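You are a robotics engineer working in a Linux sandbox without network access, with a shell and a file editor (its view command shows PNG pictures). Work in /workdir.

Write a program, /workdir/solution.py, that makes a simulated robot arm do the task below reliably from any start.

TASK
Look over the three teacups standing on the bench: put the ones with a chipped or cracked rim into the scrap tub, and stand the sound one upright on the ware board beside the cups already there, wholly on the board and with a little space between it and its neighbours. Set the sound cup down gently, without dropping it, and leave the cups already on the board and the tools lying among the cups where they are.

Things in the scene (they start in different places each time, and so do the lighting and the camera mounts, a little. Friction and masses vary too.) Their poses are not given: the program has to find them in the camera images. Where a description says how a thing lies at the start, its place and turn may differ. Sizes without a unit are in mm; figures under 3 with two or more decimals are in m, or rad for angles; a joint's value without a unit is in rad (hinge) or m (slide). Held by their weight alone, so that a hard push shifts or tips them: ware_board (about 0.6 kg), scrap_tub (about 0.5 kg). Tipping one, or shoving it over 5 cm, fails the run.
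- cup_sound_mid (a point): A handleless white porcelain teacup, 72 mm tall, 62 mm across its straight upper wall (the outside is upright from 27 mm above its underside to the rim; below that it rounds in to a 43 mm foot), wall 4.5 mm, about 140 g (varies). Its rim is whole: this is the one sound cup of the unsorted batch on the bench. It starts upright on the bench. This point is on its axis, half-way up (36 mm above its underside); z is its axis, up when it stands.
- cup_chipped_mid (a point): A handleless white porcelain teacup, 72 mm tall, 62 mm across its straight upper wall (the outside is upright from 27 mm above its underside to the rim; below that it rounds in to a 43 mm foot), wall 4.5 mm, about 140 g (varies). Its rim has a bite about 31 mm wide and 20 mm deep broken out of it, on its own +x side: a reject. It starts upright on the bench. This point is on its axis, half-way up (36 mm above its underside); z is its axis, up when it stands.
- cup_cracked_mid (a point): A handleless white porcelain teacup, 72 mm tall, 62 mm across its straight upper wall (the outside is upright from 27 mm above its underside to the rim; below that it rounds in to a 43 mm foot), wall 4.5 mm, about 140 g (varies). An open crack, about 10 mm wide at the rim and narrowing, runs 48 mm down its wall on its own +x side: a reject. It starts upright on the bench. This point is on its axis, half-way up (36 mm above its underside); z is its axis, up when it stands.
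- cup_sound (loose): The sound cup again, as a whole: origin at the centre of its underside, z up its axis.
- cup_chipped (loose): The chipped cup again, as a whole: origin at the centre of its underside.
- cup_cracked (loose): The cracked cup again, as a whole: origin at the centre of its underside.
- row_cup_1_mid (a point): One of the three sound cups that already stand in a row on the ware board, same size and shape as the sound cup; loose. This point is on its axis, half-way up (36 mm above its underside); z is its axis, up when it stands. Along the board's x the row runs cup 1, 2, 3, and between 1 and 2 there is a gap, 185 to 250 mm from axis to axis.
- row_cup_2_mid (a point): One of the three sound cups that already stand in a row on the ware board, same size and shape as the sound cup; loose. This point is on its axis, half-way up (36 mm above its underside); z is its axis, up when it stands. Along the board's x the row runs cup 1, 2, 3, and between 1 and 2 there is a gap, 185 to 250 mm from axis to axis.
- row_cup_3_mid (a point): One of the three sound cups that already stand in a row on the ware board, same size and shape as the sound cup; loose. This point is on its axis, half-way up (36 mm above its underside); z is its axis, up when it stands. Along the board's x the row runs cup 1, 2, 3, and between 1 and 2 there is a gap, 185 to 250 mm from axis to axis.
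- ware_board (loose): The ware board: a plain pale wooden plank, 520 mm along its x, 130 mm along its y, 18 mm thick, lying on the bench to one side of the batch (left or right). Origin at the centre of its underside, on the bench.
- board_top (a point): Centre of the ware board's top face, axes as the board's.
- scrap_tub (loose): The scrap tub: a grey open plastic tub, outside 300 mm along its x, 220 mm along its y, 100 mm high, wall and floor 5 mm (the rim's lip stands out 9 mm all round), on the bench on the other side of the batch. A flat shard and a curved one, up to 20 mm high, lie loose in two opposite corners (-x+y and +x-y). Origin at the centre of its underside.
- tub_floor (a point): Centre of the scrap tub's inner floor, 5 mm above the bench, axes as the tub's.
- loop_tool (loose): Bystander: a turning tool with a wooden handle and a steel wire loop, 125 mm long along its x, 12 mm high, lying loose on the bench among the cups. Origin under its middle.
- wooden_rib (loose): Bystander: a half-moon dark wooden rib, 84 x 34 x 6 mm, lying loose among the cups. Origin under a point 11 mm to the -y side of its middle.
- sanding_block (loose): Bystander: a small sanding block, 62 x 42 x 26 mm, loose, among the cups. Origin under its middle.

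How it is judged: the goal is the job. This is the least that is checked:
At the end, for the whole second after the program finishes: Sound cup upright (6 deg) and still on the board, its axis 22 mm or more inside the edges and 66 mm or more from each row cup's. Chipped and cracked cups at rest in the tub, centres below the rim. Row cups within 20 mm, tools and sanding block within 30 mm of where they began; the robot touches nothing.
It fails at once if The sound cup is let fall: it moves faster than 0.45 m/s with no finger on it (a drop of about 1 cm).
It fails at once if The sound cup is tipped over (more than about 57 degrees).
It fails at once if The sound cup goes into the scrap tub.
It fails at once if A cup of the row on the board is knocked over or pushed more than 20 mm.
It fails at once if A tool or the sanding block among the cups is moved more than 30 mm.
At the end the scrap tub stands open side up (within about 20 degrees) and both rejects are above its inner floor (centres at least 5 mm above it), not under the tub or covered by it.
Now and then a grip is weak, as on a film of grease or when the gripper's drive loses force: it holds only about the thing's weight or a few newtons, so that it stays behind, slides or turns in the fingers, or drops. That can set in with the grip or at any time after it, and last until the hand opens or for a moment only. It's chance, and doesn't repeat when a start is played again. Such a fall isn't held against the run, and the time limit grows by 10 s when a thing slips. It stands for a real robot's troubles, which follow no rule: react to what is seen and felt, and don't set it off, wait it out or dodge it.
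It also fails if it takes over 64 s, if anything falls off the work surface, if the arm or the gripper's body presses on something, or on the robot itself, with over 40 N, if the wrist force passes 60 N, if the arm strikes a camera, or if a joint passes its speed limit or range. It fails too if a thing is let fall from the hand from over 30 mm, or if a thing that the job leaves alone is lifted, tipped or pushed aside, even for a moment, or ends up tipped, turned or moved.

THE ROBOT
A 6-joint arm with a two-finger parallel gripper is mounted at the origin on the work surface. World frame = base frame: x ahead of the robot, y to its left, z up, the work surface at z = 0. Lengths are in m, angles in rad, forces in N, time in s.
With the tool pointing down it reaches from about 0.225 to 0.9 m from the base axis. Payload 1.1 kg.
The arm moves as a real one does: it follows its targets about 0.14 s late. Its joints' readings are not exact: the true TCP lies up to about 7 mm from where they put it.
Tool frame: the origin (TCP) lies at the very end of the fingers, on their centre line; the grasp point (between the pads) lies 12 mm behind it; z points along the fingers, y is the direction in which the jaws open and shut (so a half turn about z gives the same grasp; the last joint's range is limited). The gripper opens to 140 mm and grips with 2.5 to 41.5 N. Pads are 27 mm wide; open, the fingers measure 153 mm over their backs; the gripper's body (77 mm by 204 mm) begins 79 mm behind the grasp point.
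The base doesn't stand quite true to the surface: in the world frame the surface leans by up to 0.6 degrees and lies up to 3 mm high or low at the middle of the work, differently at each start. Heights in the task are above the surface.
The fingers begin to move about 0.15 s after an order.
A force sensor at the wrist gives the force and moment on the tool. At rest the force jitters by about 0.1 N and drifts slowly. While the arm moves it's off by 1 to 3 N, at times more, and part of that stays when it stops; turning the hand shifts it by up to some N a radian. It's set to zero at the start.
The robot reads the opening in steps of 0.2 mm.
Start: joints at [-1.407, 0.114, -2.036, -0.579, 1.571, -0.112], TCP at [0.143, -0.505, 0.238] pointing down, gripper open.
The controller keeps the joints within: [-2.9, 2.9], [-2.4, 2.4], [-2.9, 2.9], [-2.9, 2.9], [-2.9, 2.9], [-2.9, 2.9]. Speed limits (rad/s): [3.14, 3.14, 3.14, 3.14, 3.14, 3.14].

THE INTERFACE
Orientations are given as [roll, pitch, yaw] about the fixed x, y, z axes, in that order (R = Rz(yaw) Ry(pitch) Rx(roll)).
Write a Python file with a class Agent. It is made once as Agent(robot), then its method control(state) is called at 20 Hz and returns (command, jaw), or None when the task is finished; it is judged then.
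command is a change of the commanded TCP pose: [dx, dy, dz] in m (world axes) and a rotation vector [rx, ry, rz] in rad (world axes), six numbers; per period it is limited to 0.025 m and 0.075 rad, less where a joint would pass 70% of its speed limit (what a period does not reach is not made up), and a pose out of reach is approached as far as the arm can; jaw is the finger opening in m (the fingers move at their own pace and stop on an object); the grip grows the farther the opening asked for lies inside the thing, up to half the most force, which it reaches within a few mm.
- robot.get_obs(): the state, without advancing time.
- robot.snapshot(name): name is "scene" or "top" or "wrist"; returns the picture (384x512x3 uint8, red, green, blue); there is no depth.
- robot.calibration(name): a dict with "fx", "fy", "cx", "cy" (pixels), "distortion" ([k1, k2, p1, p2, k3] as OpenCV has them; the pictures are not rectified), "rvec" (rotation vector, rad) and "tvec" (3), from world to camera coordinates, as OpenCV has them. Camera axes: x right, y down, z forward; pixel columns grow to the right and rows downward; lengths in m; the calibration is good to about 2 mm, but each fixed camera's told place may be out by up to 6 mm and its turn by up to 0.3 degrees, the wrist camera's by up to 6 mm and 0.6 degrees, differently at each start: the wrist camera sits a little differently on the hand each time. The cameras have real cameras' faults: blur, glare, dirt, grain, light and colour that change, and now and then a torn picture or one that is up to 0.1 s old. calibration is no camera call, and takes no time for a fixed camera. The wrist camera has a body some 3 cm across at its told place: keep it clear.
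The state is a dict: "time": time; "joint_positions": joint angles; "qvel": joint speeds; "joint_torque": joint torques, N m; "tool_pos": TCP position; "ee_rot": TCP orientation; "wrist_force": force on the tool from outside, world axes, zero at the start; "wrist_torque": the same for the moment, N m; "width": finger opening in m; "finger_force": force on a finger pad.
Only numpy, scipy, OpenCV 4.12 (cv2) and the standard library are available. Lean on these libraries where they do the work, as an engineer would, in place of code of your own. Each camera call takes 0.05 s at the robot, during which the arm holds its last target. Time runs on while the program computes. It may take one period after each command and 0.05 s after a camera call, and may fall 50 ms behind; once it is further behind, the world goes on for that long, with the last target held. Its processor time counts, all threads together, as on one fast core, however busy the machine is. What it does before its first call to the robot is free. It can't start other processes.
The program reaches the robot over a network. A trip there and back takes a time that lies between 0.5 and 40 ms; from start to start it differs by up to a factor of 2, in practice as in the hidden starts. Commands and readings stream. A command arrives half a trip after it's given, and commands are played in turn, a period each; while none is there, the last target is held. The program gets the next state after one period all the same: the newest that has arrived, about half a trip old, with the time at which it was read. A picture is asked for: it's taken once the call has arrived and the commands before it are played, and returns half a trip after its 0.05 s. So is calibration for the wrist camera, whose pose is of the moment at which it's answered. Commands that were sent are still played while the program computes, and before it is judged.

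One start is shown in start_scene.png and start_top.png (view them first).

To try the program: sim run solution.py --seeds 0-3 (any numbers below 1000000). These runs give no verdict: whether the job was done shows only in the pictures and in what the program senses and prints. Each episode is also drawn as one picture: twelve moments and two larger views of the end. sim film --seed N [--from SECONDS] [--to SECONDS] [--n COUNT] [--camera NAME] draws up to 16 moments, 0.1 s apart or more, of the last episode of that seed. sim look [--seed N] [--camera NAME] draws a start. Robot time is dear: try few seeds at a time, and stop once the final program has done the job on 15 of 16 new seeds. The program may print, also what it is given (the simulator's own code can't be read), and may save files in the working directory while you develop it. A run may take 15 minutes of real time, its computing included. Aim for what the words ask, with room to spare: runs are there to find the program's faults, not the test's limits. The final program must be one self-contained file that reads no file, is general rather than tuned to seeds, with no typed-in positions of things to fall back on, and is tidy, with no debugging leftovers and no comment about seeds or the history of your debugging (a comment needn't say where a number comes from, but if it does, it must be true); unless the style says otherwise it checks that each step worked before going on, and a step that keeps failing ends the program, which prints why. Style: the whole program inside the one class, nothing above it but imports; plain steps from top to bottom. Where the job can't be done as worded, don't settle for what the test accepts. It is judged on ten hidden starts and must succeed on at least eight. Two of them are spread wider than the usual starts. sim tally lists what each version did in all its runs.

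View /workdir/start_scene.png

View /workdir/start_top.png

```bash
cd /workdir; ls -la; sim --help; nproc; python3 -c "import cv2,scipy,numpy;print(cv2.__version__,scipy.__version__,numpy.__version__)"
```

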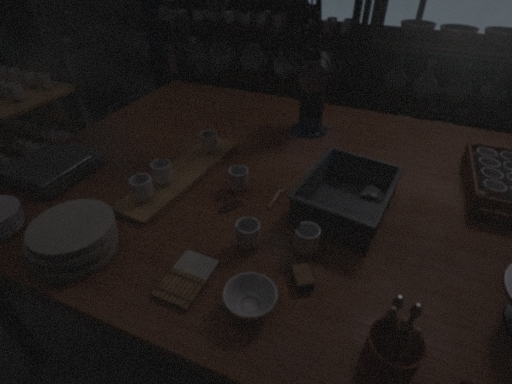

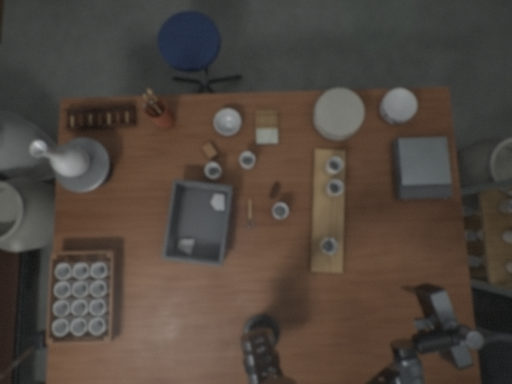

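```text
total 520
drwxr-xr-x  3 agent agent   4096 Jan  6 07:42 .
drwxr-xr-x 23 root  root    4096 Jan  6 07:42 ..
drwxr-xr-x  2 agent agent   4096 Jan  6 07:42 pics
-rw-r--r--  1 agent agent 295962 Jan  1  1970 start_scene.png
-rw-r--r--  1 agent agent 217243 Jan  1  1970 start_top.png
usage: sim [-h] {run,look,film,tally} ...

positional arguments:
  {run,look,film,tally}

options:
  -h, --help            show this help message and exit
4
4.12.0 1.16.1 2.3.5
```

```bash
cd /workdir; sim run --help; sim look --help; sim film --help; ls pics; for s in 1 2 3 4 5 6; do sim look --seed $s --camera top; done; sim look --seed 1 --camera wrist; ls pics
```

```text
usage: sim run [-h] [--seeds SEEDS] [--film] program

positional arguments:
  program

options:
  -h, --help     show this help message and exit
  --seeds SEEDS
  --film
usage: sim look [-h] [--seed SEED] [--camera CAMERA]

options:
  -h, --help       show this help message and exit
  --seed SEED
  --camera CAMERA
usage: sim film [-h] [--seed SEED] [--from START] [--to STOP] [--n N]
                [--camera CAMERA]

options:
  -h, --help       show this help message and exit
  --seed SEED
  --from START
  --to STOP
  --n N
  --camera CAMERA
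picture: /workdir/pics/look_1.png
picture: /workdir/pics/look_2.png
picture: /workdir/pics/look_3.png
picture: /workdir/pics/look_4.png
picture: /workdir/pics/look_5.png
picture: /workdir/pics/look_6.png
picture: /workdir/pics/look_7.png
look_1.png
look_2.png
look_3.png
look_4.png
look_5.png
look_6.png
look_7.png
```

```bash
cd /workdir; python3 -c "
import cv2,numpy as np
I=[cv2.imread(f'pics/look_{i}.png') for i in range(1,8)]
print([i.shape for i in I])
cv2.imwrite('m.png',np.vstack([np.hstack(I[0:3]),np.hstack(I[3:6])]))"
```

View /workdir/m.png

View /workdir/pics/look_7.png

```text
[(384, 512, 3), (384, 512, 3), (384, 512, 3), (384, 512, 3), (384, 512, 3), (384, 512, 3), (384, 512, 3)]
```

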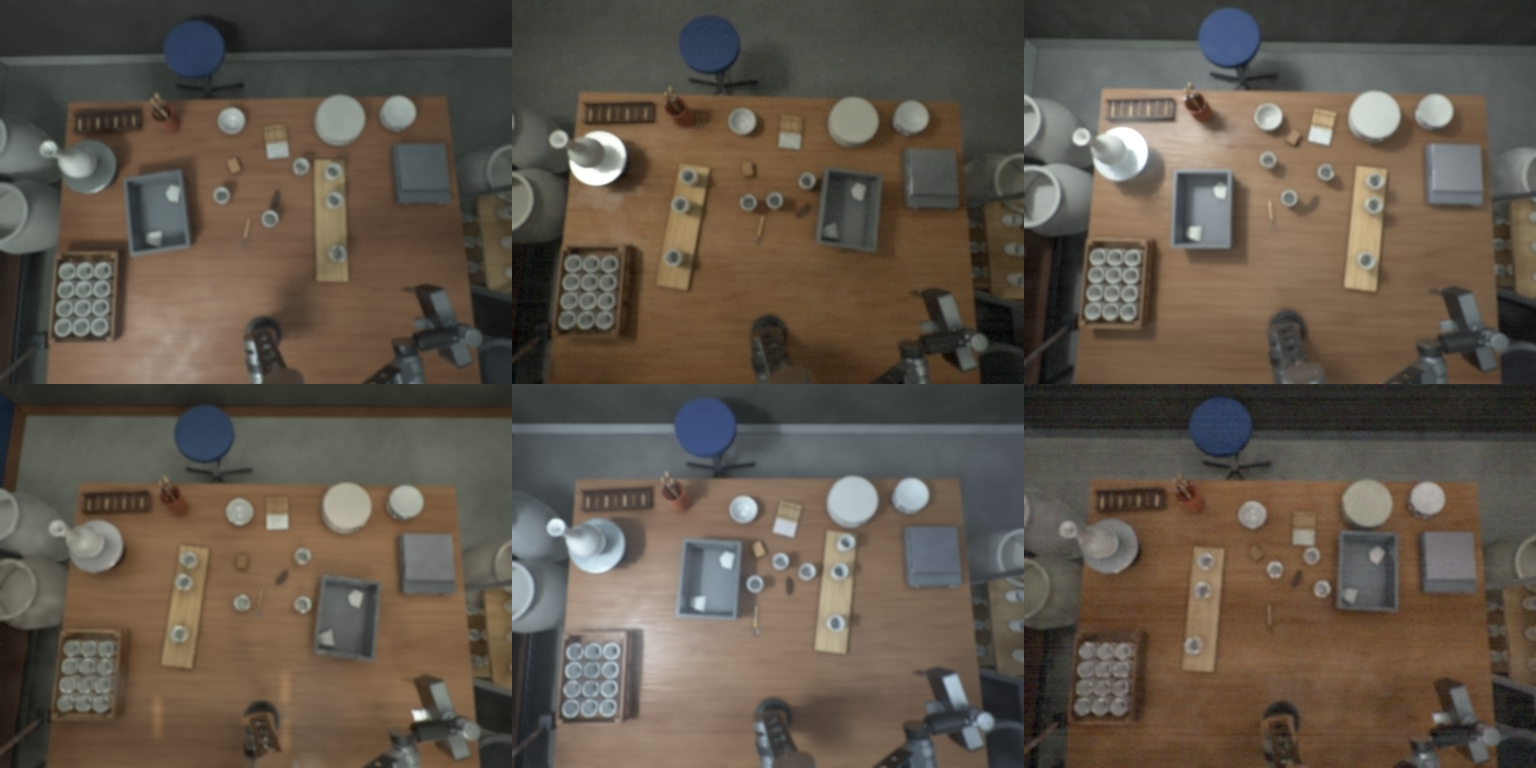

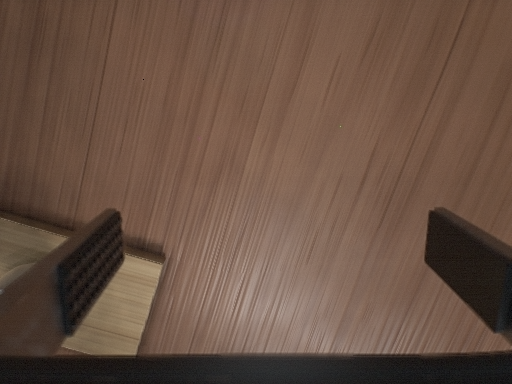

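```bash
cd /workdir; mkdir -p d; cat > probe.py <<'E'
import numpy as np, cv2, pickle, time
from scipy.spatial.transform import Rotation as R
class Agent:
    def __init__(s, robot):
        s.r=robot; s.g=s.run(); s.st=robot.get_obs()
    def control(s, st):
        s.st=st
        return next(s.g,None)
    def run(s):
        r=s.r
        print(s.st)
        for n in ('top','scene','wrist'): print(n,r.calibration(n))
        c=r.calibration('wrist')
        Rc=R.from_rotvec(c['rvec']).as_matrix(); p=-Rc.T@np.array(c['tvec'])
        Rt=R.from_euler('xyz',s.st['ee_rot']).as_matrix()
        print('cam in tool',Rt.T@(p-s.st['tool_pos']),Rt.T@Rc.T)
        return
        yield
E
sim run probe.py --seeds 1
```

```text
seed 1: ran (1.34 s)
  peaks (forces smoothed over 0.04 s; joint_speed as a share of its limit): {'wrist_N': 0.02, 'joint_speed': 0.0}
  printed:
    {'time': 0.0, 'joint_positions': array([-1.40700621,  0.11381635, -2.03573311, -0.5777595 ,  1.57079941,
           -0.11199852]), 'qvel': array([-6.56548040e-04,  8.88761925e-05, -1.86330619e-03, -5.74249391e-04,
            2.28729728e-03,  2.34161658e-03]), 'joint_torque': array([ 1.12552136e-01, -1.47760785e+01,  1.11294683e+01, -2.14698481e+00,
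            7.25845472e-03,  6.08393272e-03]), 'tool_pos': array([ 0.14292638, -0.50492707,  0.23830491]), 'ee_rot': array([-3.14147853e+00,  9.87067229e-04, -1.29500764e+00]), 'wrist_force': array([0., 0., 0.]), 'wrist_torque': array([0.01133175, 0.00755407, 0.00426993]), 'finger_force': 0.0, 'width': 0.13959}
    top {'fx': 280.25600000000003, 'fy': 280.25600000000003, 'cx': 260.108, 'cy': 199.564, 'distortion': array([0., 0., 0., 0., 0.]), 'rvec': array([ 2.13231351, -2.17641267,  0.13902278]), 'tvec': array([0.01775412, 0.54931771, 1.15619103])}
    scene {'fx': 343.84000000000003, 'fy': 343.68000000000006, 'cx': 256.3, 'cy': 191.82, 'distortion': array([-0.028 ,  0.0185,  0.    ,  0.    ,  0.    ]), 'rvec': array([ 1.35135709,  1.99855948, -1.01443913]), 'tvec': array([ 0.18464607, -0.25407444,  1.40895204])}
    wrist {'fx': 388.0, 'fy': 388.0, 'cx': 248.3, 'cy': 175.1, 'distortion': array([ 0.16, -0.22,  0.  ,  0.  ,  0.  ]), 'rvec': array([-0.4247659 ,  3.05860798,  0.36213294]), 'tvec': array([0.01539148, 0.47994083, 0.5372597 ])}
    cam in tool [ 0.06720182 -0.01555438 -0.17207999] [[ 2.11422598e-04 -9.72579134e-01 -2.32572103e-01]
     [ 9.99999950e-01  1.51153781e-04  2.76961740e-04]
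     [-2.34213057e-04 -2.32572150e-01  9.72579118e-01]]
1 run
```

```bash
cd /workdir; mkdir -p looks; for s in $(seq 0 39); do f=$(sim look --seed $s --camera top | awk '{print $2}'); mv $f looks/top_$s.png; done
cat > rect.py <<'E'
import cv2,numpy as np
cal={'fx': 280.256, 'fy': 280.256, 'cx': 260.108, 'cy': 199.564, 'distortion': np.zeros(5), 'rvec': np.array([ 2.13231351, -2.17641267,  0.13902278]), 'tvec': np.array([0.01775412, 0.54931771, 1.15619103])}
def rect(im,cal,z,res=.004):
    xs=np.arange(1.0,0.1,-res); ys=np.arange(.7,-.7,-res)
    X,Y=np.meshgrid(xs,ys,indexing='ij')
    K=np.array([[cal['fx'],0,cal['cx']],[0,cal['fy'],cal['cy']],[0,0,1]])
    uv=cv2.projectPoints(np.stack([X,Y,X*0+z],-1).reshape(-1,3),cal['rvec'],cal['tvec'],K,cal['distortion'])[0].reshape(*X.shape,2).astype('f')
    return cv2.remap(im,uv,None,cv2.INTER_LINEAR)
if __name__=='__main__':
  for k in range(2):
    I=[rect(cv2.imread(f'looks/top_{i}.png'),cal,.05) for i in range(20*k,20*k+20)]
    cv2.imwrite(f'm{k}.png',np.vstack([np.hstack(I[i:i+4]) for i in range(0,20,4)]))
E
python3 rect.py
```

View /workdir/m0.png

View /workdir/m1.png

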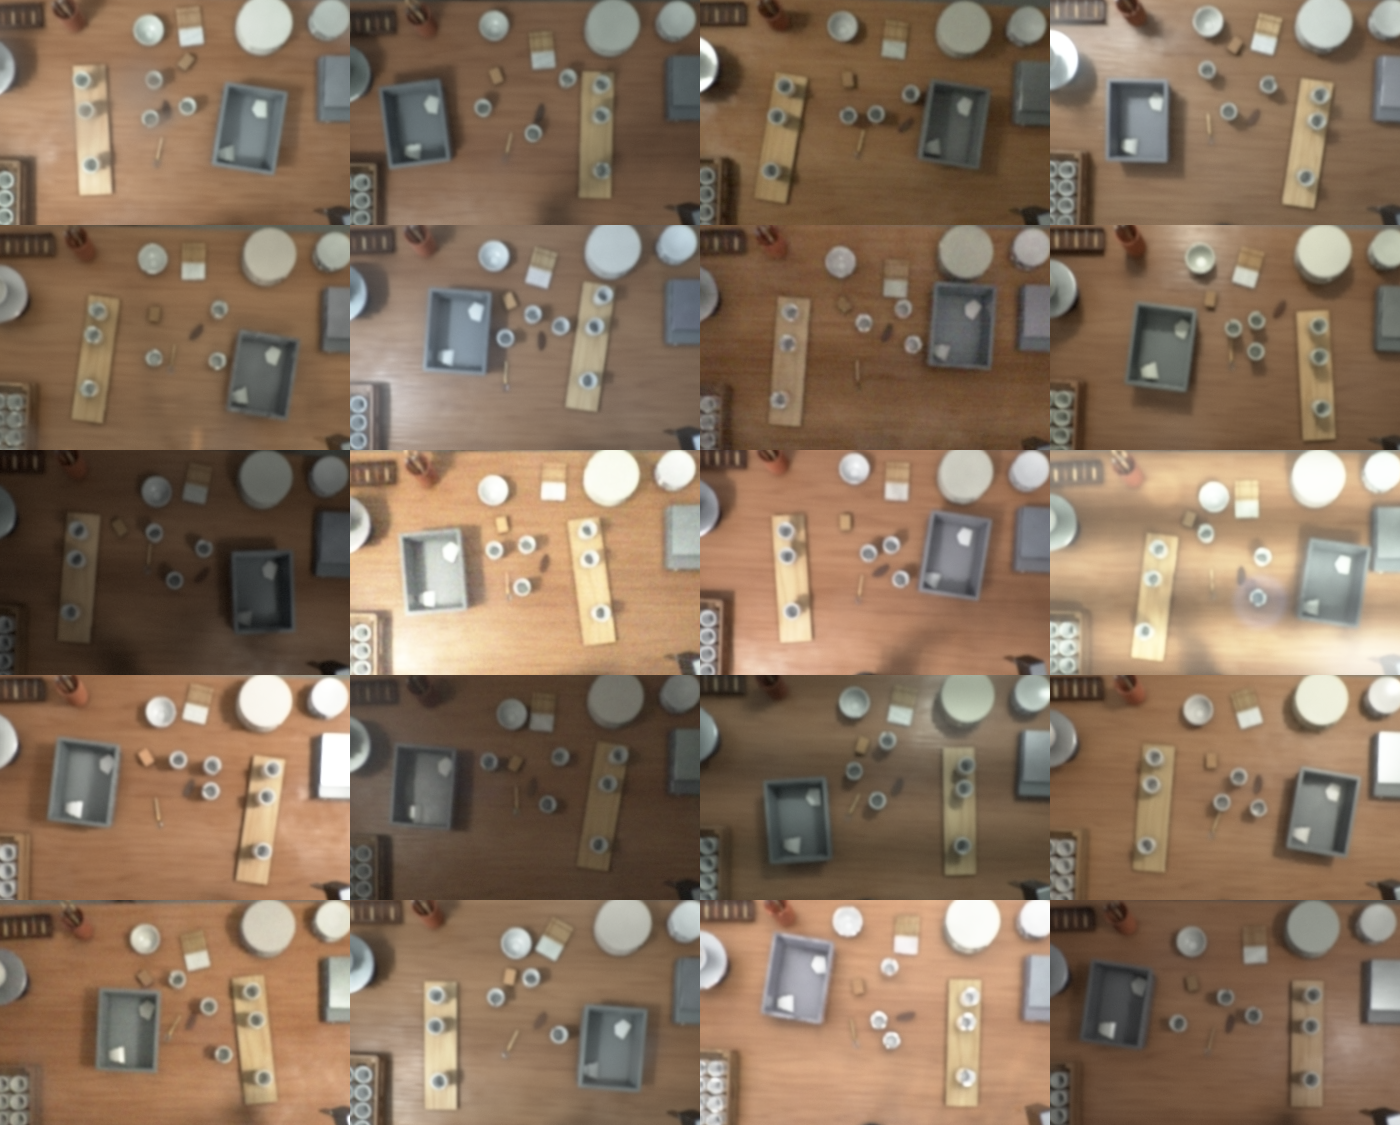

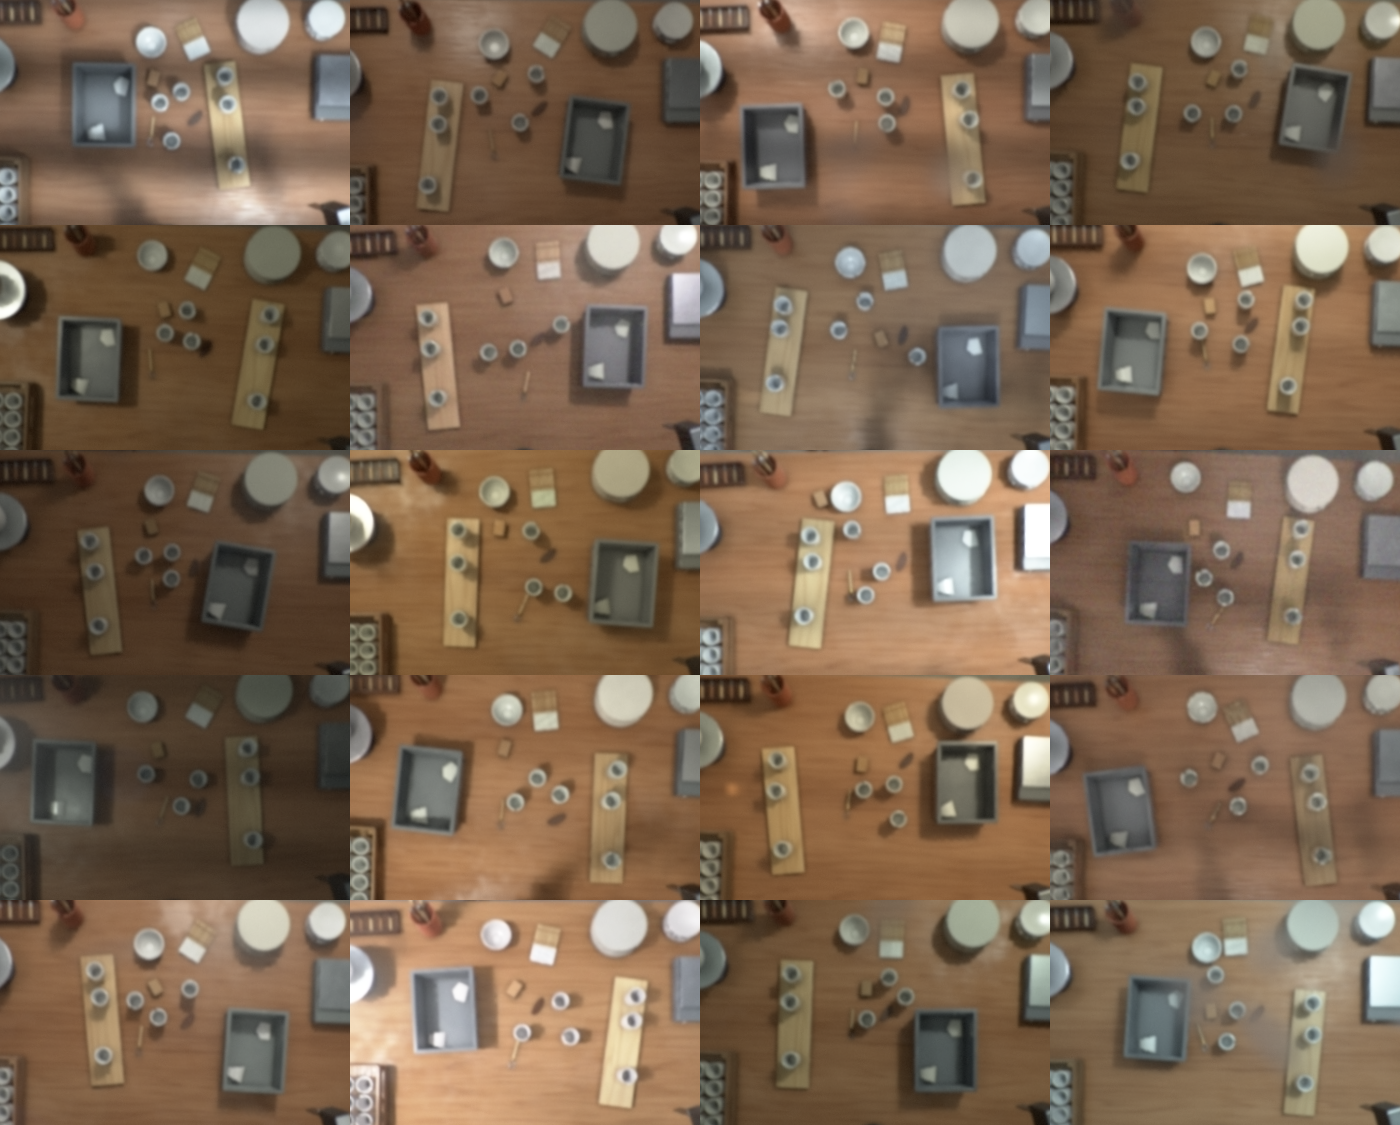

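```bash
cd /workdir; cat > det.py <<'E'
import cv2,numpy as np,time
from scipy import ndimage, optimize
from rect import cal
RES=.004
xs=np.arange(.95,.1,-RES); ys=np.arange(.68,-.68,-RES)
X,Y=np.meshgrid(xs,ys,indexing='ij')
def plan(im,cal,z):
    Rm=cv2.Rodrigues(cal['rvec'])[0]
    P=np.stack([X,Y,X*0+z],-1)@Rm.T+cal['tvec']
    uv=(P[...,:2]/P[...,2:]*[cal['fx'],cal['fy']]+[cal['cx'],cal['cy']]).astype('f')
    return np.log(cv2.remap(im.astype('f'),uv,None,cv2.INTER_CUBIC,borderMode=cv2.BORDER_REPLICATE).clip(0)+8)
def shift(a,d):
    return cv2.warpAffine(a,np.float32([[1,0,-d[1]/RES],[0,1,-d[0]/RES]]),a.shape[::-1],flags=cv2.INTER_LINEAR|cv2.WARP_INVERSE_MAP,borderMode=cv2.BORDER_REPLICATE)
def cups(im,cal):
    L=plan(im,cal,.07); a=cv2.GaussianBlur(L[...,1]*.4+L[...,2]*.6,(0,0),.6)
    o=[];i=[]
    for t in np.arange(16)*np.pi/8:
        u=np.array([np.cos(t),np.sin(t)])
        r=shift(a,.027*u)
        o.append(r-shift(a,.042*u)); i.append(r-shift(a,.010*u))
    o=np.sort(o,0)[2:9].mean(0); i=np.sort(i,0)[2:12].mean(0)
    s=np.sqrt(o.clip(0)*i.clip(0))
    pk=np.argwhere((s==ndimage.maximum_filter(s,13))&(s>.02))
    pk=sorted(pk,key=lambda p:-s[tuple(p)])
    return [(X[tuple(p)],Y[tuple(p)],s[tuple(p)]) for p in pk]
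def box(f,lx,ly,d=.008):
    best=(-9,)
    for t in np.radians(np.arange(-30,31,3)):
        u=np.array([np.cos(t),np.sin(t)]); v=np.array([-u[1],u[0]])
        sides=[]
        for n,e,h,l in((u,v,lx/2,ly),(v,u,ly/2,lx)):
            g=np.tanh((shift(f,-d*n)-shift(f,d*n)))
            k=int(l/RES/2); ker=np.zeros((2*k+1,2*k+1),'f')
            p=np.round(e[::-1]*k*.9).astype(int)
            cv2.line(ker,tuple(map(int,k-p)),tuple(map(int,k+p)),1.)
            m=cv2.filter2D(g,-1,ker/ker.sum())
            sides+=[shift(m,h*n),-shift(m,-h*n)]
        s=np.mean(sides,0)+np.min(sides,0)
        p=np.unravel_index(s.argmax(),s.shape)
        if s[p]>best[0]: best=(s[p],X[p],Y[p],t)
    return best
def tub(im,cal):
    L=cv2.GaussianBlur(plan(im,cal,.1),(0,0),.8)
    return box((L[...,2]-L[...,0])*5,.318,.238)
def board(im,cal):
    L=cv2.GaussianBlur(plan(im,cal,.018),(0,0),.8)
    return box((L[...,1]*1.5-L[...,2]*.5)*5,.52,.13)
if __name__=='__main__':
    from rect import rect
    out=[]
    for k in range(40):
        b=cv2.imread(f'looks/top_{k}.png'); im=b[...,::-1]
        t0=time.process_time(); c=cups(im,cal); T=tub(im,cal); B=board(im,cal)
        c=[q for q in c if abs(q[1])<.56 and q[0]<.85]
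        print(k,np.round([q[2] for q in c[:9]],2),np.round(T,2),np.round(B,2),round(time.process_time()-t0,2))
        v=rect(b,cal,.07); px=lambda x,y:(int((.7-y)/.004),int((1-x)/.004))
        for j,q in enumerate(c[:8]): cv2.circle(v,px(*q[:2]),10,(0,255,0) if j<6 else (0,0,255))
        for q,(lx,ly) in((T,(.318,.238)),(B,(.52,.13))):
            u=np.array([np.cos(q[3]),np.sin(q[3])]);w=np.array([-u[1],u[0]])
            cv2.polylines(v,[np.array([px(*(q[1:3]+a*lx/2*u+b_*ly/2*w)) for a,b_ in((1,1),(1,-1),(-1,-1),(-1,1))])],True,(255,255,0))
        out.append(v)
    for k in range(2): cv2.imwrite(f'm{k}.png',np.vstack([np.hstack(out[20*k+i:20*k+i+4]) for i in range(0,20,4)]))
E
python3 det.py
```

View /workdir/m0.png

```text
0 [0.24 0.18 0.18 0.18 0.11 0.09 0.06 0.05 0.05] [ 1.79  0.49 -0.28 -0.16] [1.53 0.49 0.34 0.05] 0.45
1 [0.33 0.29 0.28 0.22 0.21 0.17 0.06 0.06 0.05] [1.82 0.51 0.42 0.1 ] [ 1.85  0.46 -0.29  0.  ] 0.44
2 [0.39 0.38 0.33 0.24 0.22 0.22 0.12 0.08 0.05] [ 1.9   0.5  -0.3  -0.16] [ 1.63  0.45  0.39 -0.16] 0.45
3 [0.28 0.27 0.26 0.23 0.16 0.14 0.09 0.07 0.05] [1.61 0.51 0.34 0.  ] [ 1.9   0.43 -0.34 -0.16] 0.43
4 [0.25 0.25 0.23 0.21 0.18 0.07 0.07 0.06 0.04] [ 1.83  0.4  -0.34 -0.16] [ 1.64  0.47  0.33 -0.16] 0.44
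5 [0.36 0.3  0.29 0.27 0.25 0.2  0.07 0.06 0.04] [ 1.44  0.57  0.26 -0.05] [ 1.86  0.52 -0.26 -0.16] 0.41
6 [0.29 0.22 0.22 0.19 0.19 0.17 0.13 0.05 0.05] [ 1.67  0.59 -0.33 -0.1 ] [ 1.76  0.46  0.35 -0.05] 0.41
7 [0.34 0.32 0.29 0.26 0.22 0.19 0.12 0.05 0.05] [ 1.77  0.51  0.24 -0.1 ] [ 1.81  0.4  -0.37  0.05] 0.45
8 [0.4  0.38 0.38 0.3  0.27 0.26 0.13 0.06 0.05] [ 1.82  0.43 -0.33  0.05] [ 1.82  0.49  0.4  -0.05] 0.42
9 [0.29 0.28 0.26 0.23 0.22 0.22 0.05 0.05 0.05] [1.45 0.51 0.35 0.1 ] [ 1.62  0.48 -0.27  0.16] 0.45
10 [0.3  0.28 0.27 0.18 0.17 0.16 0.13 0.05 0.04] [ 1.85  0.57 -0.3  -0.16] [1.55 0.49 0.34 0.05] 0.44
11 [0.27 0.21 0.18 0.17 0.17 0.14 0.05 0.03 0.03] [ 1.35  0.47 -0.41 -0.16] [ 1.61  0.41  0.29 -0.1 ] 0.45
12 [0.4  0.36 0.35 0.24 0.21 0.18 0.07 0.06 0.05] [ 1.78  0.57  0.35 -0.1 ] [ 1.78  0.42 -0.35 -0.16] 0.45
13 [0.29 0.28 0.28 0.26 0.25 0.24 0.07 0.05 0.05] [ 1.09  0.55  0.39 -0.1 ] [ 1.75  0.48 -0.32 -0.16] 0.47
14 [0.34 0.3  0.28 0.25 0.24 0.18 0.08 0.08 0.06] [1.73 0.42 0.3  0.05] [ 1.7   0.46 -0.35  0.  ] 0.46
15 [0.29 0.28 0.27 0.26 0.26 0.23 0.12 0.04 0.03] [ 1.73  0.45 -0.37 -0.21] [ 1.58  0.47  0.29 -0.05] 0.46
16 [0.35 0.34 0.32 0.22 0.2  0.14 0.11 0.09 0.06] [ 1.91  0.48  0.18 -0.05] [ 1.67  0.45 -0.33  0.1 ] 0.46
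17 [0.39 0.36 0.3  0.2  0.17 0.14 0.07 0.06 0.04] [ 1.56  0.41 -0.33 -0.1 ] [1.7  0.42 0.35 0.  ] 0.46
18 [0.21 0.2  0.17 0.17 0.13 0.09 0.06 0.05 0.05] [ 1.79  0.67  0.3  -0.16] [ 1.59  0.43 -0.36 -0.05] 0.47
19 [0.34 0.29 0.27 0.19 0.19 0.17 0.09 0.07 0.06] [ 1.71  0.58  0.41 -0.16] [ 1.46  0.43 -0.34  0.  ] 0.44
20 [0.38 0.34 0.3  0.26 0.25 0.2  0.07 0.06 0.06] [1.77 0.57 0.28 0.  ] [ 1.03  0.51 -0.21  0.16] 0.42
21 [0.29 0.27 0.25 0.24 0.23 0.16 0.14 0.07 0.05] [ 1.87  0.44 -0.26 -0.1 ] [ 1.58  0.42  0.35 -0.1 ] 0.45
22 [0.31 0.3  0.25 0.24 0.16 0.13 0.12 0.06 0.04] [1.76 0.41 0.39 0.05] [ 1.6   0.45 -0.36  0.1 ] 0.43
23 [0.36 0.35 0.34 0.31 0.29 0.26 0.14 0.06 0.04] [ 1.6   0.56 -0.34 -0.21] [ 1.69  0.49  0.35 -0.1 ] 0.45
24 [0.37 0.35 0.33 0.26 0.25 0.24 0.07 0.06 0.06] [ 1.86  0.46  0.33 -0.05] [ 1.81  0.45 -0.34 -0.16] 0.48
25 [0.33 0.28 0.25 0.23 0.22 0.21 0.12 0.04 0.03] [ 1.65  0.51 -0.34 -0.05] [1.84 0.44 0.36 0.1 ] 0.44
26 [0.33 0.28 0.27 0.26 0.25 0.23 0.08 0.08 0.04] [ 1.76  0.43 -0.36  0.  ] [ 1.65  0.5   0.38 -0.1 ] 0.45
27 [0.34 0.31 0.28 0.28 0.28 0.25 0.09 0.06 0.05] [ 1.85  0.49  0.36 -0.1 ] [ 1.67  0.51 -0.27 -0.16] 0.45
28 [0.36 0.31 0.3  0.3  0.28 0.24 0.17 0.05 0.04] [ 1.82  0.45 -0.24 -0.21] [1.83 0.44 0.31 0.1 ] 0.44
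29 [0.36 0.33 0.32 0.17 0.11 0.09 0.07 0.06 0.05] [ 1.62  0.47 -0.37 -0.05] [ 1.73  0.47  0.26 -0.05] 0.45
30 [0.31 0.29 0.27 0.26 0.25 0.23 0.08 0.05 0.05] [ 1.78  0.56 -0.34  0.  ] [ 1.67  0.47  0.26 -0.1 ] 0.44
31 [0.33 0.32 0.3  0.26 0.25 0.23 0.1  0.07 0.06] [ 1.68  0.46  0.26 -0.05] [ 1.5   0.49 -0.27 -0.1 ] 0.46
32 [0.29 0.29 0.27 0.27 0.26 0.24 0.06 0.06 0.05] [ 1.06  0.56  0.42 -0.05] [ 1.64  0.5  -0.28  0.05] 0.45
33 [0.31 0.3  0.3  0.29 0.27 0.23 0.07 0.05 0.05] [ 1.82  0.53  0.38 -0.1 ] [ 1.48  0.43 -0.34 -0.05] 0.45
34 [0.32 0.28 0.27 0.25 0.24 0.21 0.12 0.05 0.04] [ 1.83  0.57 -0.35  0.  ] [1.73 0.46 0.38 0.1 ] 0.44
35 [0.29 0.27 0.24 0.23 0.21 0.2  0.08 0.08 0.05] [1.74 0.45 0.4  0.1 ] [ 1.17  0.42 -0.36  0.1 ] 0.46
36 [0.32 0.29 0.28 0.27 0.26 0.21 0.15 0.05 0.03] [ 1.84  0.4  -0.3  -0.05] [1.51 0.53 0.3  0.05] 0.45
37 [0.35 0.3  0.26 0.23 0.19 0.18 0.06 0.04 0.03] [1.72 0.55 0.31 0.05] [ 1.77  0.43 -0.4  -0.1 ] 0.45
38 [0.33 0.31 0.3  0.3  0.28 0.24 0.1  0.07 0.06] [ 1.91  0.4  -0.27  0.  ] [ 1.75  0.51  0.33 -0.05] 0.45
39 [0.27 0.26 0.22 0.22 0.18 0.14 0.07 0.04 0.04] [ 1.62  0.52  0.26 -0.05] [ 1.29  0.39 -0.33 -0.1 ] 0.46
```

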